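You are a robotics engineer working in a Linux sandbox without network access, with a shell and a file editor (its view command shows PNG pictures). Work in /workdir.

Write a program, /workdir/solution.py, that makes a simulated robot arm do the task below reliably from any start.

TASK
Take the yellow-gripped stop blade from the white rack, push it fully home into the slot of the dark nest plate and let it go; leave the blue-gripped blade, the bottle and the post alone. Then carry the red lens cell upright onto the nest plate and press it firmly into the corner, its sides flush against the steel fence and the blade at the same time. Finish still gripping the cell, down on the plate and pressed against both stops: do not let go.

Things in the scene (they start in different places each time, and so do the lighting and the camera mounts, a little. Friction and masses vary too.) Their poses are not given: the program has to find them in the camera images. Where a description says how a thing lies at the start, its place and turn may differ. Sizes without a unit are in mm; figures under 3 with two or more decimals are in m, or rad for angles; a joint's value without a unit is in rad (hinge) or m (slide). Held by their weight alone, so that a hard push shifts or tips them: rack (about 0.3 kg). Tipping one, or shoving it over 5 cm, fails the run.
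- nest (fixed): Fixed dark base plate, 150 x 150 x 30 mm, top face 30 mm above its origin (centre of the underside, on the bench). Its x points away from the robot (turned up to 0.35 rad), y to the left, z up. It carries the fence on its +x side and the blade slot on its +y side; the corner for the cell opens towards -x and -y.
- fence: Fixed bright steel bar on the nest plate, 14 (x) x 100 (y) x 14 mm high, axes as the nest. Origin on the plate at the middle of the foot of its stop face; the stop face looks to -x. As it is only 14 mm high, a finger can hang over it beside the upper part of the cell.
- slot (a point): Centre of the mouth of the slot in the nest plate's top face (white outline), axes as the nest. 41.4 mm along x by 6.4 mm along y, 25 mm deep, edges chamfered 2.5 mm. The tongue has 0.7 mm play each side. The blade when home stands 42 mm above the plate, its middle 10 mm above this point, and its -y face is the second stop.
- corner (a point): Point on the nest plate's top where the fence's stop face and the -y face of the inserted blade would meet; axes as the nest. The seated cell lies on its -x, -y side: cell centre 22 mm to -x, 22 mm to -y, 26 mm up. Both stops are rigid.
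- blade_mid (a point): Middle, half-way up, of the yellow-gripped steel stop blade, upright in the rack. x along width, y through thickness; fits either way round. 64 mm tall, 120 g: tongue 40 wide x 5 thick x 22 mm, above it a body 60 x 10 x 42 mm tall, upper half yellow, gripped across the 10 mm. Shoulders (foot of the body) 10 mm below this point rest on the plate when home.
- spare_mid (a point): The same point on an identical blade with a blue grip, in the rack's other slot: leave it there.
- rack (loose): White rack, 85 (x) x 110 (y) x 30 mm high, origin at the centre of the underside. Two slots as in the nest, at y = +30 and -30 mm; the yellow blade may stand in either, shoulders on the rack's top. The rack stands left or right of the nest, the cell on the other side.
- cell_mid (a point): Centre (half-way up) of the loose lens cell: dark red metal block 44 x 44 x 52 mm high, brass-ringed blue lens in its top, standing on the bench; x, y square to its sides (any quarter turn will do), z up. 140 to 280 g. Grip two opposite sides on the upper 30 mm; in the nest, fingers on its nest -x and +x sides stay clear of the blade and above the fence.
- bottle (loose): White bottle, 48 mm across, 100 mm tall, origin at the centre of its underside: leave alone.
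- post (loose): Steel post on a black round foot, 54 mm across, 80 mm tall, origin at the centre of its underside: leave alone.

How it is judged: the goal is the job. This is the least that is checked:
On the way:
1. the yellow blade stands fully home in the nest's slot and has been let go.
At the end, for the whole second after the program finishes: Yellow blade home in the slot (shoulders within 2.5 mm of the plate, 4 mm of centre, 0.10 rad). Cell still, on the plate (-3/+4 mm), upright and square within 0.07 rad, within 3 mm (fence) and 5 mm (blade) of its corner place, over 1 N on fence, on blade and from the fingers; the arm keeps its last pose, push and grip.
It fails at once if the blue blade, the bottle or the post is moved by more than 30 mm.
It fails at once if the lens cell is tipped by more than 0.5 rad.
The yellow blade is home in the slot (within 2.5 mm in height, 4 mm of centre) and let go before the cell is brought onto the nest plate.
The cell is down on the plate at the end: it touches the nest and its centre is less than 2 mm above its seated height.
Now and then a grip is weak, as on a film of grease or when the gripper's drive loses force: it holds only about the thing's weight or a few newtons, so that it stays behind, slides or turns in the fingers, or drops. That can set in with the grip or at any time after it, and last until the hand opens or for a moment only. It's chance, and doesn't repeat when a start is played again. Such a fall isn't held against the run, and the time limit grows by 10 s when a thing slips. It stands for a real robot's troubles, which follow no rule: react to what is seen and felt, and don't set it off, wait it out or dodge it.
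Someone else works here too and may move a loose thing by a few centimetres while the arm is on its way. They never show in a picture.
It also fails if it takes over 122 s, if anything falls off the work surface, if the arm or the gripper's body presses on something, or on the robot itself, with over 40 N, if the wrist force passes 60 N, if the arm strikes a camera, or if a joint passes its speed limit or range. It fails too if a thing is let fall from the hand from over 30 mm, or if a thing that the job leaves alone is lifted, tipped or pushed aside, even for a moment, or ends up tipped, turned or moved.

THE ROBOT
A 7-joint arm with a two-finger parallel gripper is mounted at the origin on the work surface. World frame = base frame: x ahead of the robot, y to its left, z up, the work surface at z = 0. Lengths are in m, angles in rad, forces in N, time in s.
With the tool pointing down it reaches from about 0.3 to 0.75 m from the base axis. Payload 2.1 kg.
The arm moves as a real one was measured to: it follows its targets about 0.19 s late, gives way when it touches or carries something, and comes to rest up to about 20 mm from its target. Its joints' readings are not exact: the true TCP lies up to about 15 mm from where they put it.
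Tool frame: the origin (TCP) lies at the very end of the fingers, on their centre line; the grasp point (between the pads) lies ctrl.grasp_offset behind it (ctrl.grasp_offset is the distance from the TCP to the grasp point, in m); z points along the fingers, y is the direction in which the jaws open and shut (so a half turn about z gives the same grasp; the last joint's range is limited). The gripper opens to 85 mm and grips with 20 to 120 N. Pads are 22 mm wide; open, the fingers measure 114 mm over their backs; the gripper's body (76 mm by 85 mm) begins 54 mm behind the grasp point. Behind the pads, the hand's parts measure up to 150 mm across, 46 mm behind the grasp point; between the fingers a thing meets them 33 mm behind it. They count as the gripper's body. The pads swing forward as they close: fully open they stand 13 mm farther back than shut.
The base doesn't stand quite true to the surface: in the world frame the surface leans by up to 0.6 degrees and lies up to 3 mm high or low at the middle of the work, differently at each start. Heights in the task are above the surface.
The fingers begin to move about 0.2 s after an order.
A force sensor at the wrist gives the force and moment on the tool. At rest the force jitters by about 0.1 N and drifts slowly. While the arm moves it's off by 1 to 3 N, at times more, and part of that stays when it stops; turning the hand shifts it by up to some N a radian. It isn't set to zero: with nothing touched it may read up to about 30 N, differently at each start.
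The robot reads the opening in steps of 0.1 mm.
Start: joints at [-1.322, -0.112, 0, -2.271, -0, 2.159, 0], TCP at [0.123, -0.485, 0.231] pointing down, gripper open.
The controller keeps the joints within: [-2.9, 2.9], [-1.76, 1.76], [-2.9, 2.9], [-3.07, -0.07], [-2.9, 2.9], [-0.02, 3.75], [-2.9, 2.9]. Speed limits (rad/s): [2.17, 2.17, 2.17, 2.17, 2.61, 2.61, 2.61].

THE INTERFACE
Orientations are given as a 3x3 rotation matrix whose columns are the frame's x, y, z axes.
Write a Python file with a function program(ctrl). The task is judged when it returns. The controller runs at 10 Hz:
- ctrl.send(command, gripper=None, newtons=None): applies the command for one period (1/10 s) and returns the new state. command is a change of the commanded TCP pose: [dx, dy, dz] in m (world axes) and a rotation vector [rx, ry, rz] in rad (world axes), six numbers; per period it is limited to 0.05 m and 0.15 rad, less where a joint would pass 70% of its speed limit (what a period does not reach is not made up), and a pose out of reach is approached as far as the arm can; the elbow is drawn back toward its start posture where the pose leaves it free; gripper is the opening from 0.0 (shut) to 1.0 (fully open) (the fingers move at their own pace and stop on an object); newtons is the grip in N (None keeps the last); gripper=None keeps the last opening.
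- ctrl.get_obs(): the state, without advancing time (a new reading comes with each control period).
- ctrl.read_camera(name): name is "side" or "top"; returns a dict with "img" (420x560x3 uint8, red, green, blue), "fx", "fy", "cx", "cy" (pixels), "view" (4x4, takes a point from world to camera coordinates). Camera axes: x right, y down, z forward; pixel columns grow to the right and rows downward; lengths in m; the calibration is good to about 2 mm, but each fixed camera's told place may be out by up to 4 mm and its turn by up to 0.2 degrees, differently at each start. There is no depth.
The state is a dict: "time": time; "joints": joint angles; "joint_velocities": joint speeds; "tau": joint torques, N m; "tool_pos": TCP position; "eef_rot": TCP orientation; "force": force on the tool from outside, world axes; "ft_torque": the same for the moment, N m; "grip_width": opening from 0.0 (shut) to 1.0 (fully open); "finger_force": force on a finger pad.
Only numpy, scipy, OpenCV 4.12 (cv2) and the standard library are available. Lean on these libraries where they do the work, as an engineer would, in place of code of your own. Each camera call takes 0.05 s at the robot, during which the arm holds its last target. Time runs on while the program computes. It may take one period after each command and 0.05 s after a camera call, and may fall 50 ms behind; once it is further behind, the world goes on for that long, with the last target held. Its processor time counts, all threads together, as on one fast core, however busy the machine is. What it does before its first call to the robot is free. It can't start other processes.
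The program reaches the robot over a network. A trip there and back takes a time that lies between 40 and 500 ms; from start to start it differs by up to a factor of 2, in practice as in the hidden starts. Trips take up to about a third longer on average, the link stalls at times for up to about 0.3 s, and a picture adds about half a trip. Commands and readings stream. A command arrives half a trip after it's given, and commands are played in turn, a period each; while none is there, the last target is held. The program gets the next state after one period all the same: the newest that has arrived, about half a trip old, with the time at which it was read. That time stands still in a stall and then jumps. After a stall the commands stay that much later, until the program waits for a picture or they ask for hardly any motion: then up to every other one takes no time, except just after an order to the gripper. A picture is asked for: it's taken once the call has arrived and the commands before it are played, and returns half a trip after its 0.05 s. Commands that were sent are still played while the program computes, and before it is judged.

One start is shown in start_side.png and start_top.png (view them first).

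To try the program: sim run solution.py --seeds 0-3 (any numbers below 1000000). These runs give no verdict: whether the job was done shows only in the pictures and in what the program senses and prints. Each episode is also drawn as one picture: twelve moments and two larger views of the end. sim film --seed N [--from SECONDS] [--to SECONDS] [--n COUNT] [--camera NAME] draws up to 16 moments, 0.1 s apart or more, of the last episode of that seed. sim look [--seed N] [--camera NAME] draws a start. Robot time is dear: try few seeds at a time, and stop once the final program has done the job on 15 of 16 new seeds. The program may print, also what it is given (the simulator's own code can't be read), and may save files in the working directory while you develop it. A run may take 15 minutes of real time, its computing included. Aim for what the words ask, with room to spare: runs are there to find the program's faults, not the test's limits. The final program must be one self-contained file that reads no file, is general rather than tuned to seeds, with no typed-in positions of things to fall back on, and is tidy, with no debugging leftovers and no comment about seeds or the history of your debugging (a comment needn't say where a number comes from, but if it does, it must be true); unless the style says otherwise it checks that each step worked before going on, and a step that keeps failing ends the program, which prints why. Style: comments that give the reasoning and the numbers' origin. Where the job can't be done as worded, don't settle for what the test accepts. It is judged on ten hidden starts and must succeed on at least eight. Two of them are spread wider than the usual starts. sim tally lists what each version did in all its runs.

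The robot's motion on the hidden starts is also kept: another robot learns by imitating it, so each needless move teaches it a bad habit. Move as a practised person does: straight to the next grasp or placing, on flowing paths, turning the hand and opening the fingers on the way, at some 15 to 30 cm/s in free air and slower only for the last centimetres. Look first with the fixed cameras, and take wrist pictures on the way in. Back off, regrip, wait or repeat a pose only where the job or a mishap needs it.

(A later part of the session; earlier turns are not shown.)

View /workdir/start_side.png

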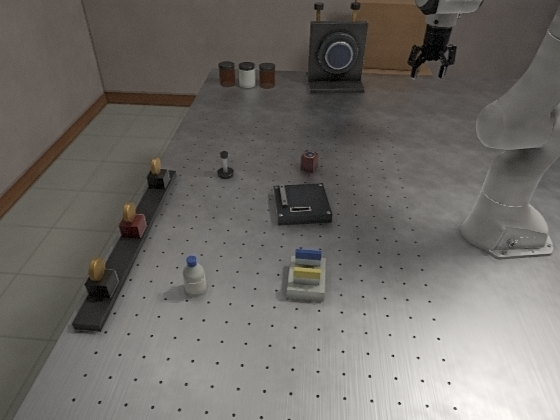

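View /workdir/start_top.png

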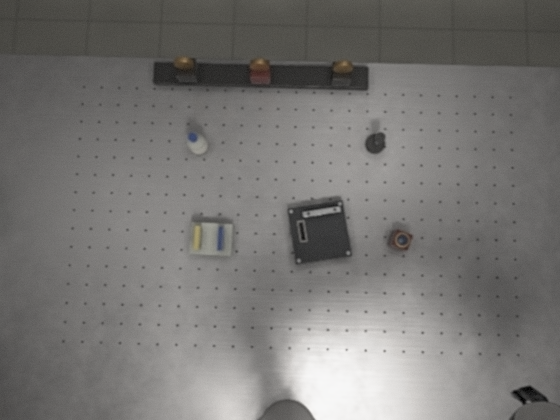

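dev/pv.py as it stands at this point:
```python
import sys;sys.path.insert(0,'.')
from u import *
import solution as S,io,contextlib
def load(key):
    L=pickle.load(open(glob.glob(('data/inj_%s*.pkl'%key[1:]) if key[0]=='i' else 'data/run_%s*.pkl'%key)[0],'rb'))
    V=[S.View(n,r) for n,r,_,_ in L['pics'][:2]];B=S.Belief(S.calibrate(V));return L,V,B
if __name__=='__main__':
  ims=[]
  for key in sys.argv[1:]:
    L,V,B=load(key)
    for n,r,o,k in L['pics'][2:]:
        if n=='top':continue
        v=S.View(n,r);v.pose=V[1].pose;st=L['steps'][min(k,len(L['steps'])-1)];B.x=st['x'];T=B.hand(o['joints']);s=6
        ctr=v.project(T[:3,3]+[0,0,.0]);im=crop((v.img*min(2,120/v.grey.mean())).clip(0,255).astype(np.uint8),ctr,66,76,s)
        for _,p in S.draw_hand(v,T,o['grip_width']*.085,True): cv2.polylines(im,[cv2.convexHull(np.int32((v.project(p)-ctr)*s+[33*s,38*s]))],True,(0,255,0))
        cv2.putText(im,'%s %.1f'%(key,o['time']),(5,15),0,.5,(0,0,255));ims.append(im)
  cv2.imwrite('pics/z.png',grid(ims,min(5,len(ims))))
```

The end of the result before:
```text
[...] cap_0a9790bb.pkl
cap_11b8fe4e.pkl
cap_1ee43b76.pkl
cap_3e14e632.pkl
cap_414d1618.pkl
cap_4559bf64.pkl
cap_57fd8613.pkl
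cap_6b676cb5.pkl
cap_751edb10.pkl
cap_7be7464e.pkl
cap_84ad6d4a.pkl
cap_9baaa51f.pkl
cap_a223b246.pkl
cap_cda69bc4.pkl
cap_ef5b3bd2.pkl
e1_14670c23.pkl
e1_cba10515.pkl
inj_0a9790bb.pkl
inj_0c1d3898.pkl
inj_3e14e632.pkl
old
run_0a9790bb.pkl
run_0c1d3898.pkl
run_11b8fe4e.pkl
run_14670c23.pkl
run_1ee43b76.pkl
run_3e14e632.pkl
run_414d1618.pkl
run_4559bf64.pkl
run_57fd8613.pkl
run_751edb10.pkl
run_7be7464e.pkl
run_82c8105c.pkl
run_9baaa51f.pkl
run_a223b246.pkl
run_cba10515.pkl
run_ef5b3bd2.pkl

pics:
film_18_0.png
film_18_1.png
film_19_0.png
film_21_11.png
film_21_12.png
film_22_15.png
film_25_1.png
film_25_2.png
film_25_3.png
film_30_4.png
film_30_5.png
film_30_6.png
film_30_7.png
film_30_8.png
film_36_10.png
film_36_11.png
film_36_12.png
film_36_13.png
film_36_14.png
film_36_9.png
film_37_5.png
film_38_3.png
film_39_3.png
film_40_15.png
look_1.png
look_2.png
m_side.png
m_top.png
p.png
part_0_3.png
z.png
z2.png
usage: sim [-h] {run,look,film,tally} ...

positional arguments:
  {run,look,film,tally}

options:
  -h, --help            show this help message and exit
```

```bash
cd /workdir && cat > dev/dump.py <<'E'
from pv import *
np.set_printoptions(precision=1,suppress=True,linewidth=220)
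L,V,B=load(sys.argv[3]);nest=S.find_nest(V)
for s in L['steps']:
    o=s['obs']
    if not float(sys.argv[1])<=o['time']<=float(sys.argv[2]): continue
    B.x=s['x'];T=S.inv(nest)@B.hand(o['joints']);R=S.inv(nest)@B.hand(s['q'])
    print('%.1f'%o['time'],'ref',R[:3,3]*1e3,'err',S.between(R,T)*1e3,'z',T[:3,2]*100,'w %.1f ff %.0f'%(o['grip_width']*85,o['finger_force']),'F',nest[:3,:3].T@(o['force']-s['zero']))
E
python3 dev/dump.py 22 35 i0a97; sim film --seed 15 --from 27 --to 34 --n 12
```

```text
22.1 ref [-52.2 -20.3  -3.6] err [0.1 0.5 0.3 0.3 4.  0.7] z [  -0.4    0.  -100. ] w 80.0 ff 0 F [-0.1  0.1  0.1]
22.2 ref [-52.2 -20.3  -3.6] err [ 0.5  0.5  0.9  0.4  2.9 -0. ] z [  -0.3    0.  -100. ] w 80.0 ff 0 F [-0.1 -0.2 -0. ]
22.3 ref [-52.2 -20.3  -3.6] err [ 0.6  0.7  1.2  0.7  2.2 -0.4] z [  -0.2    0.1 -100. ] w 80.0 ff 0 F [ 0.1 -0.3  0.4]
22.4 ref [-52.2 -20.3  -3.6] err [ 0.5  0.8  1.4  0.8  2.  -0.4] z [  -0.2    0.1 -100. ] w 80.0 ff 0 F [-0.  -0.2  0.3]
22.5 ref [-52.2 -20.3  -3.6] err [ 0.5  0.8  1.4  0.8  2.  -0.4] z [  -0.2    0.1 -100. ] w 69.8 ff 0 F [ 0.  -0.1  0.2]
22.6 ref [-52.2 -20.3  -3.6] err [ 1.3  0.9  2.5  1.3 -0.9 -0.2] z [   0.1    0.1 -100. ] w 57.3 ff 65 F [3.5 0.5 0.6]
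22.7 ref [-52.2 -20.3  -2.5] err [ 1.6  1.   3.4  1.9 -4.3 -0.3] z [   0.4    0.2 -100. ] w 57.3 ff 64 F [-0.  -0.2 -0.8]
22.7 ref [-52.2 -20.3   2. ] err [ 0.6  0.7 -1.7  1.4 -2.7 -0.3] z [   0.3    0.1 -100. ] w 57.3 ff 64 F [-0.2  0.2 -1.2]
22.8 ref [-52.2 -20.3  12.4] err [ -1.    0.2 -12.9   0.5  -0.1  -0.8] z [   0.     0.1 -100. ] w 57.3 ff 64 F [ 0.   0.2 -0.5]
23.0 ref [-52.1 -20.3  28.4] err [ -1.8  -0.1 -29.4   0.1   1.2  -6.1] z [  -0.1    0.  -100. ] w 57.3 ff 64 F [-0.  -0.1 -0.3]
23.0 ref [-51.8 -20.1  46.6] err [ -2.1  -0.3 -47.6   0.1   1.2 -24.8] z [  -0.1    0.  -100. ] w 57.3 ff 64 F [ 0.1  0.1 -0.2]
23.1 ref [-51.2 -19.7  62.2] err [ -2.7  -0.7 -63.3   0.1   1.2 -65.3] z [  -0.1    0.  -100. ] w 57.3 ff 64 F [ 0.   0.1 -0.3]
23.3 ref [-50.1 -19.1  72. ] err [  -3.8   -1.4  -72.4   -0.2    1.8 -130.5] z [  -0.2   -0.  -100. ] w 57.3 ff 64 F [ 0.  -0.  -0.7]
23.4 ref [-48.8 -18.3  76.1] err [  -5.8   -2.4  -74.    -1.     4.8 -216. ] z [  -0.5   -0.1 -100. ] w 57.3 ff 64 F [-0.1  0.2 -1.6]
23.5 ref [-47.2 -17.4  77. ] err [  -8.1   -3.6  -67.6   -2.7    9.  -310.8] z [  -0.9   -0.1 -100. ] w 57.3 ff 64 F [ 0.   0.3 -1.1]
23.6 ref [-45.6 -16.5  77. ] err [  -8.8   -4.2  -54.    -5.    12.7 -401.6] z [  -1.3   -0.2 -100. ] w 57.3 ff 64 F [-0.5 -0.1 -0.5]
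23.6 ref [-44.  -15.6  77. ] err [ -10.2   -5.   -52.6   -5.7   12.7 -500.3] z [  -1.4   -0.2 -100. ] w 57.3 ff 64 F [ 0.1 -0.  -0.2]
23.6 ref [-42.4 -14.7  77. ] err [ -11.7   -6.   -52.6   -6.4   12.4 -600.3] z [  -1.4   -0.2 -100. ] w 57.3 ff 64 F [ 0.  -0.  -0.2]
23.8 ref [-40.9 -13.7  77. ] err [  -6.1   -4.6   -4.9   -1.1    2.6 -582.1] z [  -0.3   -0.  -100. ] w 57.3 ff 64 F [ 0.2 -0.4  2.1]
23.9 ref [-39.3 -12.8  77. ] err [  -7.4   -5.4    1.2    0.4   -1.  -630.4] z [   0.1    0.  -100. ] w 57.3 ff 64 F [-0.3  0.3  1.4]
24.0 ref [-37.7 -11.9  77. ] err [  -8.4   -5.7    4.1    1.7   -3.2 -653.3] z [   0.4    0.1 -100. ] w 57.3 ff 64 F [0.1 0.5 0.4]
24.2 ref [-36.1 -11.   77. ] err [ -10.6   -6.2    2.5    0.    -0.  -643.8] z [   0.    0. -100.] w 57.3 ff 64 F [ 0.3 -0.1 -0.2]
24.2 ref [-34.5 -10.   77. ] err [ -11.7   -6.8    1.8   -0.3    1.  -668. ] z [  -0.1    0.  -100. ] w 57.3 ff 64 F [-0.4 -0.3 -0.6]
24.4 ref [-32.9  -9.1  77. ] err [ -11.3   -6.8    1.4    0.3    1.  -647.3] z [  -0.1    0.1 -100. ] w 57.3 ff 64 F [-0.2 -0.1  0.3]
24.5 ref [-31.3  -8.2  77. ] err [ -11.2   -6.9    1.5    1.1    0.3 -665. ] z [   0.     0.1 -100. ] w 57.3 ff 64 F [ 0.  -0.  -0.2]
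24.5 ref [-29.7  -7.3  77. ] err [ -11.8   -7.3    1.6    1.7   -0.1 -715.4] z [   0.1    0.1 -100. ] w 57.3 ff 64 F [ 0.1  0.2 -0.5]
24.7 ref [-28.1  -6.3  77. ] err [ -10.5   -6.4    1.6    3.1   -1.3 -657.5] z [   0.2    0.2 -100. ] w 57.3 ff 64 F [ 0.  -0.2  0.2]
24.8 ref [-26.5  -5.4  77. ] err [ -10.3   -6.1    1.5    3.8   -1.8 -649.3] z [   0.3    0.3 -100. ] w 57.3 ff 64 F [-0.2 -0.2 -0.3]
24.9 ref [-24.9  -4.5  77. ] err [ -10.3   -6.     1.2    4.2   -2.  -649.4] z [   0.3    0.3 -100. ] w 57.3 ff 64 F [ 0.3 -0.2  0.2]
25.0 ref [-23.3  -3.6  77. ] err [ -10.2   -5.9    1.     4.7   -2.2 -649.5] z [   0.3    0.4 -100. ] w 57.3 ff 64 F [-0.1 -0.2 -0. ]
25.0 ref [-21.8  -2.6  77. ] err [ -10.8   -6.3    0.8    5.1   -2.3 -691.3] z [   0.4    0.4 -100. ] w 57.3 ff 64 F [ 0.2 -0.   0.3]
25.1 ref [-20.2  -1.7  77. ] err [ -11.4   -6.6    0.7    5.    -1.8 -724.6] z [   0.3    0.4 -100. ] w 57.3 ff 64 F [-0.1 -0.5 -0.2]
25.3 ref [-18.6  -0.8  76.7] err [ -10.9   -5.8    0.9    3.2    1.2 -647. ] z [  -0.     0.3 -100. ] w 57.3 ff 64 F [-0.2  0.4  0.1]
25.4 ref [-17.2  -0.   75.1] err [ -10.9   -5.5    2.5    3.2    1.7 -642.3] z [  -0.1    0.3 -100. ] w 57.3 ff 64 F [-0.4 -0.9  0.2]
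25.5 ref [-16.2   0.6  71.2] err [ -10.6   -4.8    6.3    3.2    2.2 -609.7] z [  -0.1    0.3 -100. ] w 57.3 ff 64 F [0.  0.2 0.4]
25.6 ref [-15.5   1.   64.5] err [ -10.    -3.7   12.9    3.1    2.7 -552.9] z [  -0.2    0.3 -100. ] w 57.3 ff 64 F [-0.2 -0.2  0.7]
25.6 ref [-15.1   1.2  55. ] err [  -9.3   -3.    22.3    3.1    3.1 -499.1] z [  -0.2    0.4 -100. ] w 57.3 ff 64 F [-0.3 -0.6 -0.6]
25.7 ref [-15.    1.3  43.8] err [  -7.8   -2.3   33.3    3.2    3.5 -406. ] z [  -0.3    0.4 -100. ] w 57.3 ff 64 F [ 0.1 -0.6 -0.6]
25.9 ref [-15.    1.3  32.3] err [  -5.8   -1.6   44.6    3.6    3.5 -292.8] z [  -0.3    0.4 -100. ] w 57.3 ff 64 F [-0.1 -0.2  0. ]
25.9 ref [-15.    1.3  21.8] err [  -4.4   -1.3   54.6    3.8    3.8 -209.5] z [  -0.3    0.4 -100. ] w 57.3 ff 64 F [ 0.4  0.2 -0.1]
26.1 ref [-15.    1.3  13. ] err [  -3.1   -1.    61.3    4.1    4.  -126.2] z [  -0.4    0.4 -100. ] w 57.3 ff 64 F [-0.1 -0.1  0.9]
26.2 ref [-15.    1.3   6.6] err [ -2.1  -0.7  63.5   4.5   2.8 -69.6] z [  -0.3    0.4 -100. ] w 57.3 ff 64 F [ 0.4 -0.1  0.6]
26.2 ref [-15.    1.3   2.5] err [ -1.3  -0.7  62.1   3.8   1.6 -38.6] z [  -0.2    0.4 -100. ] w 57.3 ff 64 F [ 0.  -0.2  0.1]
26.4 ref [-15.    1.3   0.4] err [ -0.7  -0.9  51.5   1.3  -0.5 -15.9] z [   0.1    0.1 -100. ] w 57.3 ff 64 F [ 0.2 -0.5  0.2]
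26.5 ref [-15.    1.3  -0.6] err [ -1.3  -0.7  40.7  -0.4  -0.5 -10.8] z [   0.    -0.1 -100. ] w 57.3 ff 64 F [ 0.3 -0.3 -0.3]
26.6 ref [-15.    1.3  -1. ] err [-1.9 -0.3 30.2 -1.   0.7 -7.7] z [  -0.1   -0.1 -100. ] w 57.3 ff 64 F [-0.4  0.1 -0. ]
26.7 ref [-15.    1.3  -1. ] err [-2.4 -0.1 20.2 -1.2  2.1 -6.1] z [  -0.2   -0.1 -100. ] w 57.3 ff 64 F [-0.1  0.1 -0.3]
26.8 ref [-15.    1.3  -1. ] err [-3.1 -0.2 11.  -1.6  3.6 -5.4] z [  -0.4   -0.2 -100. ] w 57.3 ff 64 F [ 0.2  0.4 -0.6]
26.8 ref [-15.    1.3  -1. ] err [-3.6 -0.5  5.4 -1.9  4.8 -5.3] z [  -0.5   -0.2 -100. ] w 57.3 ff 64 F [ 0.3  0.4 -0.9]
27.0 ref [-15.    1.3  -1. ] err [-3.8 -0.6  0.4 -2.4  6.3 -5.4] z [  -0.6   -0.3 -100. ] w 57.3 ff 64 F [-0.1  0.2 -0.4]
27.1 ref [-15.    1.3  -1. ] err [-1.9  0.1  0.4 -1.7  4.5 -5.3] z [  -0.5   -0.2 -100. ] w 57.3 ff 64 F [-0.4  0.4  0.1]
27.2 ref [-15.    1.3  -1. ] err [-0.3  0.6  0.6 -1.1  2.9 -5.3] z [  -0.3   -0.1 -100. ] w 57.3 ff 64 F [ 0.1 -0.   0.2]
27.3 ref [-15.    1.3  -1. ] err [ 0.1  0.7  0.2 -1.   3.1 -3.7] z [  -0.3   -0.1 -100. ] w 57.3 ff 64 F [-0.1  0.3  0.3]
27.4 ref [-15.    1.3  -1. ] err [ 0.3  0.8  0.1 -1.   3.1 -2.7] z [  -0.3   -0.1 -100. ] w 57.3 ff 64 F [-0.2  0.1  0.8]
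27.4 ref [-15.    1.3  -1. ] err [ 0.5  0.9  0.2 -0.9  2.7 -2. ] z [  -0.3   -0.1 -100. ] w 57.3 ff 64 F [0.  0.3 0.3]
27.6 ref [-15.    1.3  -1. ] err [ 0.6  0.9  0.2 -0.9  2.7 -1.4] z [  -0.3   -0.1 -100. ] w 57.3 ff 64 F [-0.2  0.3  0.4]
27.6 ref [-15.    1.3  -1. ] err [ 0.7  0.9  0.2 -0.8  2.6 -1.1] z [  -0.3   -0.1 -100. ] w 57.3 ff 64 F [-0.2  0.2  0.4]
27.7 ref [-15.    1.3  -1. ] err [ 0.7  0.9  0.1 -0.8  2.6 -1. ] z [  -0.3   -0.1 -100. ] w 57.3 ff 64 F [-0.2  0.3  0.7]
27.8 ref [-15.    1.3  -1. ] err [ 0.7  0.9 -0.1 -0.9  3.  -0.9] z [  -0.3   -0.1 -100. ] w 60.8 ff 0 F [-0.4  0.2  1.3]
27.9 ref [-15.    1.3  -1. ] err [ 0.6  0.9 -0.5 -1.1  3.6 -0.4] z [  -0.4   -0.1 -100. ] w 79.9 ff 0 F [-0.2  0.1  1.2]
28.1 ref [-15.    1.3  -1. ] err [ 0.7  1.  -0.5  2.6  3.5 -0.3] z [  -0.4   -0.1 -100. ] w 80.0 ff 0 F [-0.1  0.2  1.2]
28.2 ref [-15.    1.2  -0.7] err [ 0.8  1.  -0.7 18.7  3.4 -0.1] z [  -0.3   -0.1 -100. ] w 80.0 ff 0 F [-0.1  0.1  0.9]
28.3 ref [-15.    1.   -0.1] err [ 0.8  1.2 -1.3 56.1  3.4 -0. ] z [  -0.3   -0.1 -100. ] w 80.0 ff 0 F [0.  0.2 0.7]
28.4 ref [-15.    0.8   0.9] err [  0.8   1.5  -2.3 118.5   3.4   0. ] z [  -0.3   -0.1 -100. ] w 80.0 ff 0 F [0.1 0.1 0.5]
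28.4 ref [-15.    0.4   2.2] err [  0.8   1.8  -3.7 202.4   3.4   0. ] z [  -0.3   -0.1 -100. ] w 80.0 ff 0 F [-0.  -0.   0.4]
28.6 ref [-15.   -0.    3.8] err [  0.8   2.2  -5.2 298.6   3.3  -0.1] z [  -0.3   -0.1 -100. ] w 80.0 ff 0 F [-0.1  0.1  0.3]
28.7 ref [-15.   -0.5   5.4] err [  1.    2.   -6.9 396.4   2.8   0.2] z [  -0.3   -0.4 -100. ] w 80.0 ff 0 F [-0.4 -0.1  0.3]
28.8 ref [-15.   -0.9   7. ] err [  0.8   1.4  -8.4 484.4   3.1   1.7] z [  -0.3   -1.5 -100. ] w 80.0 ff 0 F [ 0.1 -0.7  0.1]
28.8 ref [-15.   -1.4   8.3] err [  0.4   1.1  -9.5 566.5   4.5   1.6] z [  -0.4   -2.8 -100. ] w 80.0 ff 0 F [ 0.1 -0.4 -0.2]
28.9 ref [-15.   -1.7   8.9] err [ -0.3   0.1  -9.1 607.4   6.2   1.1] z [ -0.5  -6.8 -99.8] w 80.0 ff 0 F [ 0.2 -0.4 -0.3]
29.1 ref [-15.   -2.    8.6] err [ -2.7  -0.9  -5.9 553.2   8.   -0.9] z [ -0.8 -18.  -98.4] w 80.0 ff 0 F [ 0.1 -0.8  0.5]
29.2 ref [-15.   -2.2   7.7] err [ -4.3  -0.5  -2.8 514.7   8.1  -1.6] z [ -0.8 -25.1 -96.8] w 80.0 ff 0 F [ 0.3 -0.4  0.4]
29.2 ref [-15.   -2.2   6.7] err [ -5.6   0.2   0.6 459.1   7.6  -1.5] z [ -0.7 -31.8 -94.8] w 80.0 ff 0 F [-0.3  0.3  0.1]
29.3 ref [-15.   -2.2   5.9] err [ -6.8   0.9   4.2 374.7   6.7  -0.8] z [ -0.6 -39.9 -91.7] w 80.0 ff 0 F [-0.6  0.7 -0. ]
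29.5 ref [-15.   -2.2   5.6] err [ -7.4   1.5   7.7 250.4   5.1   0.4] z [ -0.4 -51.  -86. ] w 80.0 ff 0 F [0.4 0.6 0.3]
29.5 ref [-15.   -2.2   5.5] err [ -7.2   1.9   8.6 180.    4.4   1.2] z [ -0.3 -56.9 -82.2] w 80.0 ff 0 F [0.  0.2 0.1]
29.6 ref [-15.   -2.2   5.5] err [ -6.8   3.1   7.7 110.3   4.3   2.1] z [ -0.2 -62.5 -78.1] w 80.0 ff 0 F [-0.1 -0.  -0.1]
29.8 ref [-15.   -2.2   5.5] err [-5.8  5.1  4.  54.   4.7  3.6] z [ -0.1 -66.8 -74.4] w 80.0 ff 0 F [ 0.   0.4 -0.6]
29.8 ref [-15.   -2.2   5.5] err [-5.2  5.7  2.1 38.1  4.9  4.2] z [ -0.1 -68.  -73.4] w 80.0 ff 0 F [-0.2  0.8 -0.3]
29.9 ref [-15.   -2.2   5.5] err [-4.3  6.  -0.2 25.3  5.2  4.4] z [ -0.1 -68.9 -72.5] w 80.0 ff 0 F [-0.1  0.7 -0.3]
30.1 ref [-15.   -2.2   5.5] err [ 0.7  2.9 -4.7 12.4  3.6 -1.5] z [ -0.4 -69.8 -71.6] w 80.0 ff 0 F [ 0.2  0.1 -0.4]
30.1 ref [-15.   -2.2   5.5] err [ 1.5  2.2 -4.7 11.7  2.6 -3. ] z [ -0.4 -69.9 -71.5] w 80.0 ff 0 F [ 0.2 -0.  -0.2]
30.2 ref [-15.   -2.2   5.5] err [ 2.8  1.2 -4.1 11.3  0.5 -5.2] z [ -0.4 -69.9 -71.5] w 80.0 ff 0 F [ 0.3  0.2 -0.2]
30.4 ref [-15.   -2.2   5.5] err [ 3.5  1.3 -3.7 11.8 -0.3 -5.2] z [ -0.3 -69.9 -71.5] w 80.0 ff 0 F [0.1 0.4 0.1]
30.4 ref [-15.   -2.2   5.5] err [ 3.8  1.2 -3.6 12.   1.8 -2.8] z [ -0.3 -69.9 -71.6] w 80.0 ff 0 F [ 0.   0.4 -0.3]
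30.6 ref [-15.   -2.2   5.5] err [ 4.4  0.7 -3.3 11.6  2.8 -1.8] z [ -0.3 -69.9 -71.5] w 80.0 ff 0 F [ 0.   0.1 -0.2]
30.7 ref [-15.   -2.2   5.5] err [ 5.  -0.2 -2.7  9.7  1.  -2.4] z [ -0.2 -70.  -71.4] w 80.0 ff 0 F [0.  0.  0.1]
30.8 ref [-15.   -2.2   5.5] err [ 5.8 -0.9 -1.8  6.7 -1.8 -2. ] z [ -0.  -70.2 -71.2] w 80.0 ff 0 F [0.2 0.2 0. ]
30.9 ref [-15.   -2.2   5.5] err [ 6.  -1.1 -1.4  4.7 -3.1 -0.9] z [  0.2 -70.4 -71. ] w 80.0 ff 0 F [-0.   0.2 -0. ]
31.0 ref [-15.   -2.2   5.5] err [ 5.7 -1.1 -1.3  3.  -3.4  0.2] z [  0.3 -70.5 -70.9] w 80.0 ff 0 F [0.  0.1 0. ]
31.0 ref [-15.   -2.2   5.5] err [ 5.6 -1.2 -1.2  2.4 -3.4  0.6] z [  0.3 -70.5 -70.9] w 80.0 ff 0 F [ 0.   0.3 -0.2]
31.1 ref [-15.   -2.2   5.5] err [ 5.4 -1.4 -1.2  1.4 -3.5  1.1] z [  0.3 -70.6 -70.8] w 80.0 ff 0 F [-0.   0.5  0.1]
31.2 ref [-15.   -2.2   5.5] err [ 5.4 -1.5 -1.1  0.5 -3.9  1.3] z [  0.4 -70.7 -70.7] w 80.0 ff 0 F [-0.1  0.4 -0.1]
31.4 ref [-15.   -2.2   5.5] err [ 5.6 -1.7 -0.7 -0.6 -4.9  1.6] z [  0.5 -70.7 -70.7] w 62.7 ff 0 F [ 1.   0.7 -0.1]
31.4 ref [-15.   -2.2   5.5] err [ 5.9 -1.8  0.3 -1.9 -5.9  1.7] z [  0.5 -70.8 -70.6] w 57.0 ff 64 F [ 0.5 -0.2 -0.2]
31.5 ref [-15.   -2.2   5.5] err [ 5.9 -1.5  0.7 -1.9 -6.5  2.3] z [  0.6 -70.8 -70.6] w 57.0 ff 64 F [-0.2  0.3 -1. ]
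31.7 ref [-15.   -2.2   5.5] err [ 5.8 -1.7  0.6 -2.2 -6.3  2.4] z [  0.6 -70.9 -70.5] w 57.0 ff 64 F [-0.1  0.3 -1.2]
31.8 ref [-15.   -2.2   5.5] err [ 5.9 -1.8  0.7 -2.6 -6.7  2.3] z [  0.6 -70.9 -70.5] w 57.0 ff 64 F [-0.1  0.3 -1. ]
31.9 ref [-15.   -2.2   5.5] err [ 6.1 -2.   0.9 -3.1 -7.2  2.3] z [  0.7 -70.9 -70.5] w 57.0 ff 64 F [-0.   0.3 -1. ]
32.0 ref [-15.   -2.2   5.5] err [ 6.2 -2.1  1.1 -3.6 -7.7  2.4] z [  0.7 -71.  -70.5] w 57.0 ff 64 F [-0.1  0.4 -1. ]
32.0 ref [-15.   -2.2   5.5] err [ 6.3 -2.1  1.2 -4.  -8.1  2.6] z [  0.8 -71.  -70.4] w 57.0 ff 64 F [-0.   0.3 -1.1]
32.1 ref [-15.   -2.2   5.5] err [ 6.4 -2.1  1.3 -4.4 -8.5  2.8] z [  0.8 -71.  -70.4] w 57.0 ff 64 F [ 0.1  0.5 -1. ]
32.2 ref [-15.   -2.2   5.5] err [ 6.5 -2.1  1.5 -4.9 -9.   3. ] z [  0.8 -71.1 -70.4] w 57.0 ff 64 F [ 0.1  0.5 -1.1]
32.4 ref [-15.   -2.2   5.5] err [ 6.6 -2.2  1.7 -5.4 -9.5  3.2] z [  0.9 -71.1 -70.3] w 57.0 ff 64 F [ 0.1  0.2 -1.2]
32.4 ref [-15.   -2.2   5.5] err [ 6.7 -2.2  1.7 -5.6 -9.7  3.3] z [  0.9 -71.1 -70.3] w 57.0 ff 64 F [ 0.1  0.2 -1.4]
32.5 ref [-15.   -2.2   5.5] err [ 6.7 -2.3  1.8 -5.8 -9.9  3.4] z [  0.9 -71.1 -70.3] w 57.0 ff 64 F [-0.   0.5 -1.3]
32.6 ref [-15.   -2.2   5.5] err [  6.9  -2.4   2.   -6.5 -10.6   3.6] z [  1.  -71.2 -70.2] w 57.0 ff 64 F [ 0.   0.4 -1.3]
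32.8 ref [-15.   -2.2   5.5] err [  7.   -2.4   2.2  -6.9 -11.1   3.7] z [  1.  -71.2 -70.2] w 57.0 ff 64 F [ 0.2  0.5 -1.2]
32.9 ref [-15.   -2.2   5.5] err [  7.1  -2.5   2.3  -7.2 -11.4   3.9] z [  1.1 -71.2 -70.2] w 57.5 ff 48 F [-0.1  0.5 -1.1]
32.9 ref [-15.   -2.2   5.5] err [  7.2  -2.6   2.4  -7.6 -11.8   3.8] z [  1.1 -71.2 -70.2] w 67.4 ff 0 F [-0.2  0.3  0.1]
33.1 ref [-15.   -2.2   6. ] err [  7.5  -2.8   2.3  -8.5 -12.7   3.9] z [  1.2 -71.3 -70.1] w 80.0 ff 0 F [0.1 0.6 0.1]
33.1 ref [-15.   -2.2   7.9] err [  7.5  -2.9   0.4  -8.8 -13.    4. ] z [  1.2 -71.3 -70.1] w 80.0 ff 0 F [0.  0.6 0.1]
33.2 ref [-15.   -2.2  12.4] err [  7.6  -2.9  -4.   -8.9 -13.1   4. ] z [  1.2 -71.3 -70.1] w 80.0 ff 0 F [-0.   0.5 -0.1]
33.3 ref [-15.   -2.2  19.9] err [  7.6  -2.9 -11.4  -9.2 -13.4   4.2] z [  1.2 -71.4 -70.1] w 80.0 ff 0 F [0.2 0.5 0.1]
33.5 ref [-15.   -2.2  30. ] err [  7.8  -3.  -21.3  -9.7 -14.    4.2] z [  1.3 -71.4 -70. ] w 80.0 ff 0 F [ 0.   0.7 -0.1]
33.6 ref [-15.   -2.2  41.9] err [  7.2  -2.7 -33.4  -8.2 -13.4   1.6] z [  1.1 -71.3 -70.1] w 80.0 ff 0 F [0.  0.3 0. ]
33.6 ref [-15.   -2.2  55.8] err [  5.3  -2.  -48.2  -3.6 -10.8  -6.6] z [  0.3 -71.  -70.5] w 80.0 ff 0 F [-0.   0.1  0. ]
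33.8 ref [-15.   -2.3  72.4] err [  3.7  -1.5 -65.5  -0.4  -2.2  -6.6] z [ -0.3 -70.7 -70.7] w 80.0 ff 0 F [-0.3  0.2 -0.4]
33.9 ref [-15.2  -3.2  91.4] err [  3.8  -0.1 -83.8  -2.4   2.9  -1. ] z [ -0.4 -70.6 -70.8] w 80.0 ff 0 F [-0.2  0.2 -0.7]
34.0 ref [-16.   -6.3 110.2] err [  4.8   3.  -98.7 -17.2   9.6  10.9] z [ -0.5 -70.6 -70.8] w 80.0 ff 0 F [ 0.   0.1 -1. ]
34.0 ref [-17.7 -13.  125.5] err [   6.7    9.6 -110.7  -48.8   20.4   35.1] z [ -0.6 -70.6 -70.8] w 80.0 ff 0 F [-0.4 -0.1 -0.9]
34.1 ref [-20.3 -23.7 135. ] err [   9.6   20.4 -115.2  -99.3   37.2   73.8] z [ -0.6 -70.7 -70.7] w 80.0 ff 0 F [-0.  -0.3 -0.8]
34.3 ref [-23.8 -37.8 139.1] err [  13.6   35.3  -95.9 -166.1   59.2  124.4] z [ -0.7 -70.8 -70.6] w 80.0 ff 0 F [-0.5  0.3 -0.6]
34.3 ref [-27.8 -53.7 140. ] err [  17.5   51.3  -96.8 -239.9   83.4  182.4] z [ -0.7 -70.8 -70.6] w 80.0 ff 0 F [-0.5  0.3 -0.6]
34.5 ref [-31.8 -70.2 140. ] err [  21.4   68.2  -61.9 -315.3  107.3  239.6] z [ -0.8 -70.8 -70.7] w 80.0 ff 0 F [-0.6  0.1 -0.3]
34.6 ref [-35.9 -86.6 140. ] err [  25.8   84.   -43.5 -381.   126.3  292.5] z [ -0.9 -70.  -71.4] w 80.0 ff 0 F [-0.1  0.1  0.6]
34.6 ref [ -40.  -103.1  140. ] err [  30.6  100.3  -36.7 -446.5  144.3  348.1] z [ -0.7 -69.2 -72.2] w 80.0 ff 0 F [0.2 1.1 0.5]
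34.8 ref [ -44.1 -119.6  140. ] err [  33.3  107.2  -14.6 -475.   151.   368.4] z [ -1.9 -65.6 -75.5] w 80.0 ff 0 F [ 0.1  0.7 -0.5]
34.9 ref [ -48.3 -136.6  140. ] err [  35.5  112.    -5.3 -495.2  162.   386.7] z [ -3.5 -61.6 -78.7] w 80.0 ff 0 F [0.3 2.1 1.3]
35.0 ref [ -52.9 -155.1  140. ] err [  38.   110.9   -0.9 -476.4  163.6  392.3] z [ -5.2 -55.  -83.4] w 80.0 ff 0 F [0.4 1.7 0.8]
picture: /workdir/pics/part_1_15.png
```

```bash
cd /workdir && python3 dev/dump.py 35 104 i0a97 | awk '{ if ($0 !~ /ff 0 /) print }' | awk 'NR%2==0' | cut -c1-170 | head -150; python3 - <<'E'
import pickle,glob,numpy as np
for f in glob.glob('/workdir/data/run_*.pkl'):
    L=pickle.load(open(f,'rb'));w=np.array([(s['obs']['grip_width']*85,s['obs']['finger_force']) for s in L['steps']])
    for lo,hi in((3,15),(35,50)):
        m=(w[:,0]>lo)&(w[:,0]<hi)&(w[:,1]>40)
        if m.any(): print(f[-12:-8],np.percentile(w[m,0],[0,50,100]).round(1),np.percentile(w[m,1],[0,50,100]).round(),end=' | ')
    print()
E
```

```text
43.9 ref [-8.2  1.4 -2.5] err [ 2.9 -0.7  1.9  4.2 -2.2 -0.5] z [   0.2    0.4 -100. ] w 57.5 ff 66 F [ 0.5  0.5 -0.4]
44.1 ref [-8.4  1.4 12.4] err [ -0.4  -0.7 -14.7   3.    3.1   1.4] z [  -0.3    0.3 -100. ] w 57.5 ff 66 F [-0.3  0.4 -0.9]
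44.4 ref [-10.    0.9  44.5] err [  0.8  -0.4 -47.1   2.4   3.9   4.9] z [  -0.4    0.3 -100. ] w 57.5 ff 66 F [-0.1  0.1 -0.3]
44.6 ref [-13.2   0.1  58.6] err [  4.1   0.4 -58.7  -0.    3.7  10.5] z [  -0.4    0.2 -100. ] w 57.5 ff 66 F [ 0.1 -0.4 -0.6]
44.7 ref [-14.9  -0.3  42.5] err [  5.    0.9 -30.1  -2.7   8.1  13.4] z [  -0.8   -0.  -100. ] w 57.5 ff 66 F [ 0.2 -0.3 -0.5]
45.0 ref [-15.   -0.3  20.1] err [ 5.2  1.9 28.6 -0.4  5.2  8.7] z [  -0.5    0.2 -100. ] w 57.5 ff 66 F [ 0.3 -0.3  0.9]
45.1 ref [-15.   -0.3   4.6] err [ 4.9  2.1 55.3  3.6 -6.4  3.7] z [   0.6    0.6 -100. ] w 57.5 ff 66 F [0.1 0.1 0.5]
45.4 ref [-15.   -0.3  -1.9] err [-0.1 -0.2 42.3  2.4 -6.8  2. ] z [   0.7    0.5 -100. ] w 57.5 ff 66 F [-0.7 -0.6 -0.3]
45.6 ref [-15.   -0.3  -3.4] err [-1.6 -1.3 20.1  0.5 -4.   0.4] z [   0.4    0.3 -100. ] w 57.5 ff 66 F [-0.3  0.5 -0.9]
45.7 ref [-15.   -0.3  -3.5] err [-1.5 -1.6  6.1 -1.2 -0.2 -0.5] z [   0.     0.1 -100. ] w 57.5 ff 66 F [ 0.2 -0.2 -0.9]
45.9 ref [-15.   -0.3  -3.5] err [-0.4 -1.4  0.8 -2.3  2.6 -0.6] z [  -0.3    0.  -100. ] w 57.5 ff 66 F [ 0.2 -0.  -0. ]
46.2 ref [-15.   -0.3  -3.5] err [ 1.2 -0.9  0.9 -1.8  1.1 -0.7] z [  -0.1    0.1 -100. ] w 57.5 ff 66 F [0.  0.  0.1]
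46.4 ref [-15.   -0.3  -3.5] err [ 1.2 -0.9  0.7 -1.9  1.5 -0.7] z [  -0.1    0.1 -100. ] w 57.5 ff 66 F [ 0.   0.2 -0. ]
46.5 ref [-15.   -0.3  -3.5] err [ 1.3 -0.9  0.6 -1.9  1.5 -0.6] z [  -0.1    0.1 -100. ] w 57.5 ff 66 F [-0.   0.3  0.1]
50.1 ref [-15.   -2.2   5.5] err [ 5.4 -1.  -0.   4.6 -6.3 -1.9] z [  0.3 -70.4 -71. ] w 56.7 ff 64 F [ 0.8  0.3 -0.8]
50.4 ref [-15.   -2.2   5.5] err [ 5.5 -0.7  0.3  4.8 -7.  -1.4] z [  0.4 -70.4 -71. ] w 58.5 ff 22 F [-0.3 -0.2 -0.3]
50.5 ref [-15.   -2.2   5.5] err [ 5.7 -0.9  0.5  4.3 -7.5 -1.5] z [  0.4 -70.4 -71. ] w 58.9 ff 17 F [-0.1 -0.3 -0.4]
50.7 ref [-15.   -2.2   5.5] err [ 5.9 -1.   0.8  3.5 -8.3 -1.2] z [  0.5 -70.5 -71. ] w 58.9 ff 17 F [-0.4 -0.4 -0.4]
50.9 ref [-15.   -2.2   5.5] err [ 6.1 -1.1  1.   2.7 -9.1 -0.9] z [  0.6 -70.5 -70.9] w 58.9 ff 17 F [-0.3 -0.3 -0.6]
51.1 ref [-15.   -2.2   5.5] err [ 6.3 -1.2  1.3  2.  -9.8 -0.7] z [  0.6 -70.6 -70.8] w 58.9 ff 17 F [-0.2 -0.5 -0.7]
51.3 ref [-15.   -2.2   5.5] err [  6.4  -1.3   1.5   1.4 -10.5  -0.5] z [  0.7 -70.6 -70.8] w 58.9 ff 17 F [-0.1 -0.4 -0.6]
51.5 ref [-15.   -2.2   5.5] err [  6.6  -1.4   1.7   0.8 -11.   -0.3] z [  0.8 -70.7 -70.8] w 58.9 ff 17 F [-0.2 -0.2 -0.5]
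62.0 ref [-8.8 -0.8 -2.5] err [ 2.6  0.8  0.5 -0.7 -2.5  2.3] z [   0.2   -0.1 -100. ] w 57.4 ff 65 F [-0.3 -0.  -1.3]
62.2 ref [-8.9 -0.8 12.4] err [  2.6   0.7 -14.7  -0.7  -2.    2.2] z [   0.2   -0.1 -100. ] w 57.4 ff 65 F [-0.2 -0.3  2.8]
62.4 ref [-10.5  -0.1  44.5] err [  4.1  -0.  -46.8  -0.6  -2.    1.6] z [   0.2   -0.1 -100. ] w 57.4 ff 65 F [-0.1 -0.   2.1]
62.6 ref [-13.4   1.2  58.5] err [  6.3  -1.4 -60.2  -1.2   0.5   0.6] z [  -0.    -0.1 -100. ] w 57.4 ff 65 F [ 0.1 -0.1 -2.4]
62.8 ref [-14.9   1.9  42.4] err [  6.7  -2.3 -38.   -2.2   5.9   0. ] z [  -0.6   -0.2 -100. ] w 57.4 ff 65 F [ 0.2  0.8 -2. ]
63.0 ref [-15.    1.9  20.6] err [ 6.  -1.4 16.7 -0.6  9.5 -0.2] z [  -1.    -0.1 -100. ] w 57.4 ff 65 F [-0.1  0.4 -0.2]
63.2 ref [-15.    1.9   6. ] err [ 5.9  0.9 54.   5.2 -3.4  0. ] z [   0.3    0.5 -100. ] w 57.4 ff 65 F [ 0.3 -0.   1.4]
63.4 ref [-15.    1.9   0.1] err [ 1.6  0.9 52.9  5.5 -4.7  1. ] z [   0.5    0.5 -100. ] w 57.4 ff 65 F [-0.8 -0.2 -0.4]
63.6 ref [-15.    1.9  -1.1] err [-2.1 -1.  25.9  3.  -2.3  0.2] z [   0.2    0.3 -100. ] w 57.4 ff 65 F [-0.2 -0.9 -1. ]
63.8 ref [-15.    1.9  -1.1] err [-3.3 -1.9  7.8  0.9  0.8 -0.3] z [  -0.1    0.1 -100. ] w 57.4 ff 65 F [-0.5  0.3  0. ]
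64.0 ref [-15.    1.9  -1.1] err [-4.  -2.4  0.8 -0.3  3.1 -0.4] z [  -0.3   -0.  -100. ] w 57.4 ff 65 F [-0.5 -0.1 -0.5]
64.2 ref [-15.    1.9  -1.1] err [ 0.  -1.1  0.2  0.4  0.8 -0.3] z [  -0.1    0.  -100. ] w 57.4 ff 65 F [ 0.1  0.2 -0.3]
64.4 ref [-15.    1.9  -1.1] err [ 0.7 -0.8  0.6  0.4  1.1 -0.3] z [  -0.1    0.  -100. ] w 57.4 ff 65 F [-0.   0.2 -0. ]
64.5 ref [-15.    1.9  -1.1] err [ 0.9 -0.8  0.7  0.4  1.1 -0.3] z [  -0.1    0.  -100. ] w 57.4 ff 65 F [-0.2  0.2 -0.2]
64.8 ref [-15.    1.9  -1.1] err [ 0.8 -0.8  0.2  0.   2.1 -0.3] z [  -0.2   -0.  -100. ] w 58.9 ff 25 F [-0.3  0.1  0.2]
68.4 ref [-15.   -2.2   5.5] err [ 5.5 -1.2  1.   2.9 -6.9  0.4] z [  0.5 -70.5 -70.9] w 56.6 ff 64 F [ 0.   0.2 -1.4]
68.6 ref [-15.   -2.2   5.5] err [ 5.2 -1.2  0.9  2.6 -6.5  0.6] z [  0.5 -70.5 -70.9] w 56.6 ff 64 F [-0.2 -0.1 -1.3]
68.7 ref [-15.   -2.2   5.5] err [ 5.5 -1.5  1.1  1.9 -7.2  0.4] z [  0.5 -70.6 -70.8] w 56.6 ff 64 F [-0.1 -0.2 -1.3]
69.0 ref [-15.   -2.2   5.5] err [ 5.7 -1.7  1.5  0.8 -8.3  0.8] z [  0.6 -70.7 -70.8] w 56.6 ff 64 F [-0.1 -0.1 -1.3]
69.2 ref [-15.   -2.2   5.5] err [ 5.9 -1.7  1.7  0.1 -9.   1.2] z [  0.7 -70.7 -70.7] w 56.6 ff 64 F [-0.1  0.  -1. ]
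69.4 ref [-15.   -2.2   5.5] err [  6.1  -1.8   2.   -0.8 -10.    1.5] z [  0.8 -70.8 -70.6] w 56.6 ff 64 F [ 0.1 -0.1 -1. ]
69.6 ref [-15.   -2.2   5.5] err [  6.3  -1.9   2.2  -1.5 -10.7   1.7] z [  0.9 -70.8 -70.6] w 56.6 ff 64 F [ 0.  -0.2 -1.1]
80.0 ref [-8.9 -0.6 -3.6] err [ 1.4  0.6 -0.2 -2.3  2.5  1.7] z [  -0.2   -0.2 -100. ] w 58.1 ff 52 F [-12.6  -3.8  42.6]
80.2 ref [-8.9 -0.6  2. ] err [ 2.2  0.8 -3.8 -1.  -1.1  1.5] z [   0.1   -0.1 -100. ] w 57.5 ff 66 F [-0.2 -0.  -0.7]
80.4 ref [-9.5 -0.4 28. ] err [  0.8   0.  -31.   -1.9   2.3  -1. ] z [  -0.2   -0.2 -100. ] w 59.0 ff 23 F [ 0.   0.1 -0.2]
80.6 ref [-11.9   0.5  56. ] err [  3.3  -0.9 -59.   -1.    2.3 -11.2] z [  -0.2   -0.2 -100. ] w 59.0 ff 23 F [ 0.1  0.2 -0.2]
80.8 ref [-14.4   1.4  53. ] err [  5.8  -1.7 -52.1   0.2   3.  -21.5] z [  -0.3   -0.2 -100. ] w 55.3 ff 130 F [ 0.1  0.2 -1.5]
81.0 ref [-14.4   1.4  53. ] err [  4.6  -1.1 -30.7   0.1   9.3 -19.9] z [  -0.9   -0.2 -100. ] w 55.1 ff 127 F [ 0.  -0.7 -1.2]
81.2 ref [-14.4   1.4  53. ] err [  4.1   1.9   0.6   4.5   4.5 -10.1] z [  -0.4    0.3 -100. ] w 55.1 ff 127 F [ 0.1 -0.4  1. ]
81.4 ref [-14.4   1.4  53. ] err [ 2.8  3.4  6.6  7.4 -3.3 -2.3] z [   0.3    0.5 -100. ] w 55.1 ff 127 F [-0.1  0.1  0.1]
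91.8 ref [-14.4  14.3  -3.6] err [ 2.8  0.4  2.8  0.4 -4.8 -1.5] z [   0.5    0.  -100. ] w 57.5 ff 66 F [ 0.7 -0.2 -1.1]
92.0 ref [-14.4  14.3   2. ] err [ 0.2 -0.4 -4.4 -0.6 -0.3 -0.4] z [   0.    -0.1 -100. ] w 57.5 ff 66 F [ 0.  -0.4  1. ]
92.2 ref [-14.4  13.7  28.4] err [  0.2   0.2 -30.8  -0.1  -0.2  -6. ] z [   0.   -0. -100.] w 57.5 ff 66 F [ 0.  -0.2  0.5]
92.4 ref [-14.6   9.5  60.1] err [  0.4   4.5 -62.3  -0.2  -0.2 -47.2] z [   0.    0. -100.] w 57.5 ff 66 F [ 0.2  0.1 -1.6]
92.6 ref [-14.9   3.9  62.5] err [  -0.3   10.3  -60.5   -1.5    4.1 -102.2] z [  -0.4   -0.  -100. ] w 57.5 ff 66 F [-0.1  0.4 -1.6]
92.8 ref [-15.    1.8  42.3] err [  -0.4   10.3  -14.7   -1.4   10.  -108.4] z [  -1.    0. -100.] w 57.5 ff 66 F [ 0.   0.2 -1. ]
93.0 ref [-15.    1.8  20.6] err [  1.7   6.3  39.2   0.6   2.3 -66.4] z [  -0.2    0.2 -100. ] w 57.5 ff 66 F [-0.5 -0.4  1.9]
93.2 ref [-15.    1.8   6.1] err [  3.6   1.6  58.3   3.7  -7.7 -20.8] z [   0.8    0.5 -100. ] w 57.5 ff 66 F [-0.3 -0.1  0.9]
93.4 ref [-15.    1.8   0.4] err [-0.1 -1.  42.6  0.8 -6.1 -6.4] z [   0.6    0.2 -100. ] w 57.5 ff 66 F [-0.2  0.6 -0.6]
93.5 ref [-15.    1.8  -0.8] err [-0.9 -1.3 33.6 -0.2 -4.7 -4.4] z [   0.5    0.1 -100. ] w 57.5 ff 66 F [-0.3  0.1 -0.9]
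93.8 ref [-15.    1.8  -0.8] err [-1.8 -0.8  8.1 -1.   0.2 -1.7] z [  -0.   -0. -100.] w 57.5 ff 66 F [ 0.2  0.2 -0.4]
94.0 ref [-15.    1.8  -0.8] err [-0.4  0.   0.1 -1.5  4.1 -1.4] z [  -0.4   -0.  -100. ] w 57.5 ff 66 F [ 0.6 -0.  -0.1]
94.2 ref [-15.    1.8  -0.8] err [ 0.3  0.3 -0.2 -1.4  3.9 -1.4] z [  -0.4   -0.  -100. ] w 57.5 ff 66 F [ 0.2 -0.1  0.4]
94.4 ref [-15.    1.8  -0.8] err [ 0.9  0.5  0.2 -1.   2.9 -1.4] z [  -0.3   -0.  -100. ] w 57.5 ff 66 F [ 0.2 -0.2  0.5]
94.6 ref [-15.    1.8  -0.8] err [ 1.   0.5  0.2 -1.   2.7 -1.3] z [  -0.3    0.  -100. ] w 57.5 ff 66 F [ 0.1 -0.1  0.4]
94.7 ref [-15.    1.8  -0.8] err [ 1.   0.5  0.2 -1.   2.7 -1.1] z [  -0.3    0.  -100. ] w 57.5 ff 66 F [ 0.2 -0.1  0.4]
98.5 ref [-15.   -2.2   6. ] err [ 5.5 -1.3  0.2 -0.4 -9.2  1. ] z [  0.7 -70.7 -70.7] w 57.3 ff 64 F [-0.1  0.1 -1.3]
98.7 ref [-15.   -2.2  12.5] err [ 5.6 -1.5 -6.2 -1.1 -9.7  1. ] z [  0.8 -70.8 -70.6] w 57.3 ff 64 F [ 0.1 -0.1 -0.8]
98.9 ref [-15.   -2.2  33.7] err [  5.8  -1.7 -27.   -2.1 -10.6   1.2] z [  0.8 -70.9 -70.6] w 57.3 ff 64 F [ 0.1 -0.  -0.2]
99.1 ref [-14.8  -1.8  70.1] err [  4.8  -1.9 -63.8 -14.   -9.6  -1.8] z [  0.6 -70.8 -70.7] w 57.3 ff 64 F [ 0.2 -0.1 -0.3]
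99.3 ref [-13.5   0.5 100.5] err [  2.   -3.2 -92.7 -89.6   0.7  -2.2] z [ -0.2 -70.4 -71. ] w 57.3 ff 64 F [-0.2  0.3 -0.5]
99.5 ref [-10.9   5.3 109.9] err [  -0.2   -8.2  -90.7 -258.9    4.3   -2.2] z [ -0.5 -70.6 -70.8] w 57.3 ff 64 F [-0.3 -0.  -0.6]
99.7 ref [ -7.7  11.  110.4] err [  -1.4  -11.5  -51.4 -448.7    4.9   -1.4] z [ -0.5 -70.  -71.4] w 57.3 ff 64 F [0.6 0.2 0.7]
99.9 ref [ -4.5  16.8 110.4] err [  -2.8  -11.7  -19.7 -584.5    1.5    1.3] z [ -0.1 -65.2 -75.8] w 57.3 ff 64 F [-0.2  0.   1.1]
100.1 ref [ -1.4  22.6 110.4] err [  -4.   -11.4   -3.  -641.1    1.     3.8] z [ -0.  -53.7 -84.3] w 57.3 ff 64 F [0.5 0.5 0.4]
100.3 ref [  1.8  28.3 110.4] err [  -2.8  -16.6   -0.7 -638.4    4.3    2.8] z [ -0.4 -35.7 -93.4] w 57.3 ff 64 F [0.3 0.1 0.3]
100.5 ref [  5.   34.  110.4] err [  -4.4  -19.6   -1.1 -653.8    7.2    3.3] z [ -0.7 -17.9 -98.4] w 59.2 ff 13 F [-0.1 -0.9  0.4]
100.7 ref [  7.9  39.3 108.2] err [  -7.2  -19.4    1.6 -666.4    8.4    5.3] z [  -0.9   -1.1 -100. ] w 56.8 ff 64 F [ 0.6 -0.4  0.3]
100.9 ref [ 9.6 42.3 96.8] err [  -8.   -14.1   13.3 -499.3    9.7    7.4] z [ -1.2  25.9 -96.6] w 56.8 ff 64 F [-0.8 -0.2 -1. ]
751e [9. 9. 9.] [60. 60. 62.] | 751e [42.8 42.8 42.9] [63. 64. 65.] | 
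414d [9. 9. 9.] [60. 60. 61.] | 414d [42.8 42.8 42.8] [63. 64. 64.] | 
3e14 [9. 9. 9.] [60. 60. 61.] | 3e14 [42.9 42.9 42.9] [64. 64. 64.] | 
4559 [9. 9. 9.] [60. 60. 62.] | 4559 [42.8 42.8 42.8] [64. 65. 65.] | 
11b8 [9. 9. 9.] [62. 62. 63.] | 11b8 [42.8 42.8 42.8] [64. 64. 64.] | 
cba1 [8.9 9.  9.3] [45. 79. 82.] | cba1 [42.3 42.3 42.5] [85. 86. 88.] | 
1ee4 [9. 9. 9.] [60. 60. 62.] | 1ee4 [42.8 42.8 42.8] [63. 64. 64.] | 
a223 [9. 9. 9.] [60. 60. 62.] | a223 [42.9 42.9 42.9] [63. 64. 65.] | 
0c1d [8.7 8.7 8.7] [79. 79. 81.] | 0c1d [42.5 42.7 42.7] [84. 85. 86.] | 
82c8 [8.7 8.7 8.9] [79. 80. 88.] | 82c8 [42.7 42.7 42.7] [84. 84. 85.] | 
57fd [9. 9. 9.] [60. 60. 62.] | 57fd [42.9 42.9 42.9] [64. 64. 65.] | 
ef5b [9. 9. 9.] [60. 60. 61.] | ef5b [42.8 42.8 42.8] [64. 64. 65.] | 
7be7 [9. 9. 9.] [60. 60. 62.] | 7be7 [42.8 42.8 42.8] [64. 64. 65.] | 
9baa [9. 9. 9.] [60. 60. 61.] | 9baa [42.9 42.9 42.9] [64. 64. 65.] | 
1467 [8.9 8.9 8.9] [74. 79. 82.] | 1467 [42.7 42.7 42.7] [84. 84. 85.] | 
0a97 [8.9 8.9 8.9] [79. 79. 82.] |
```

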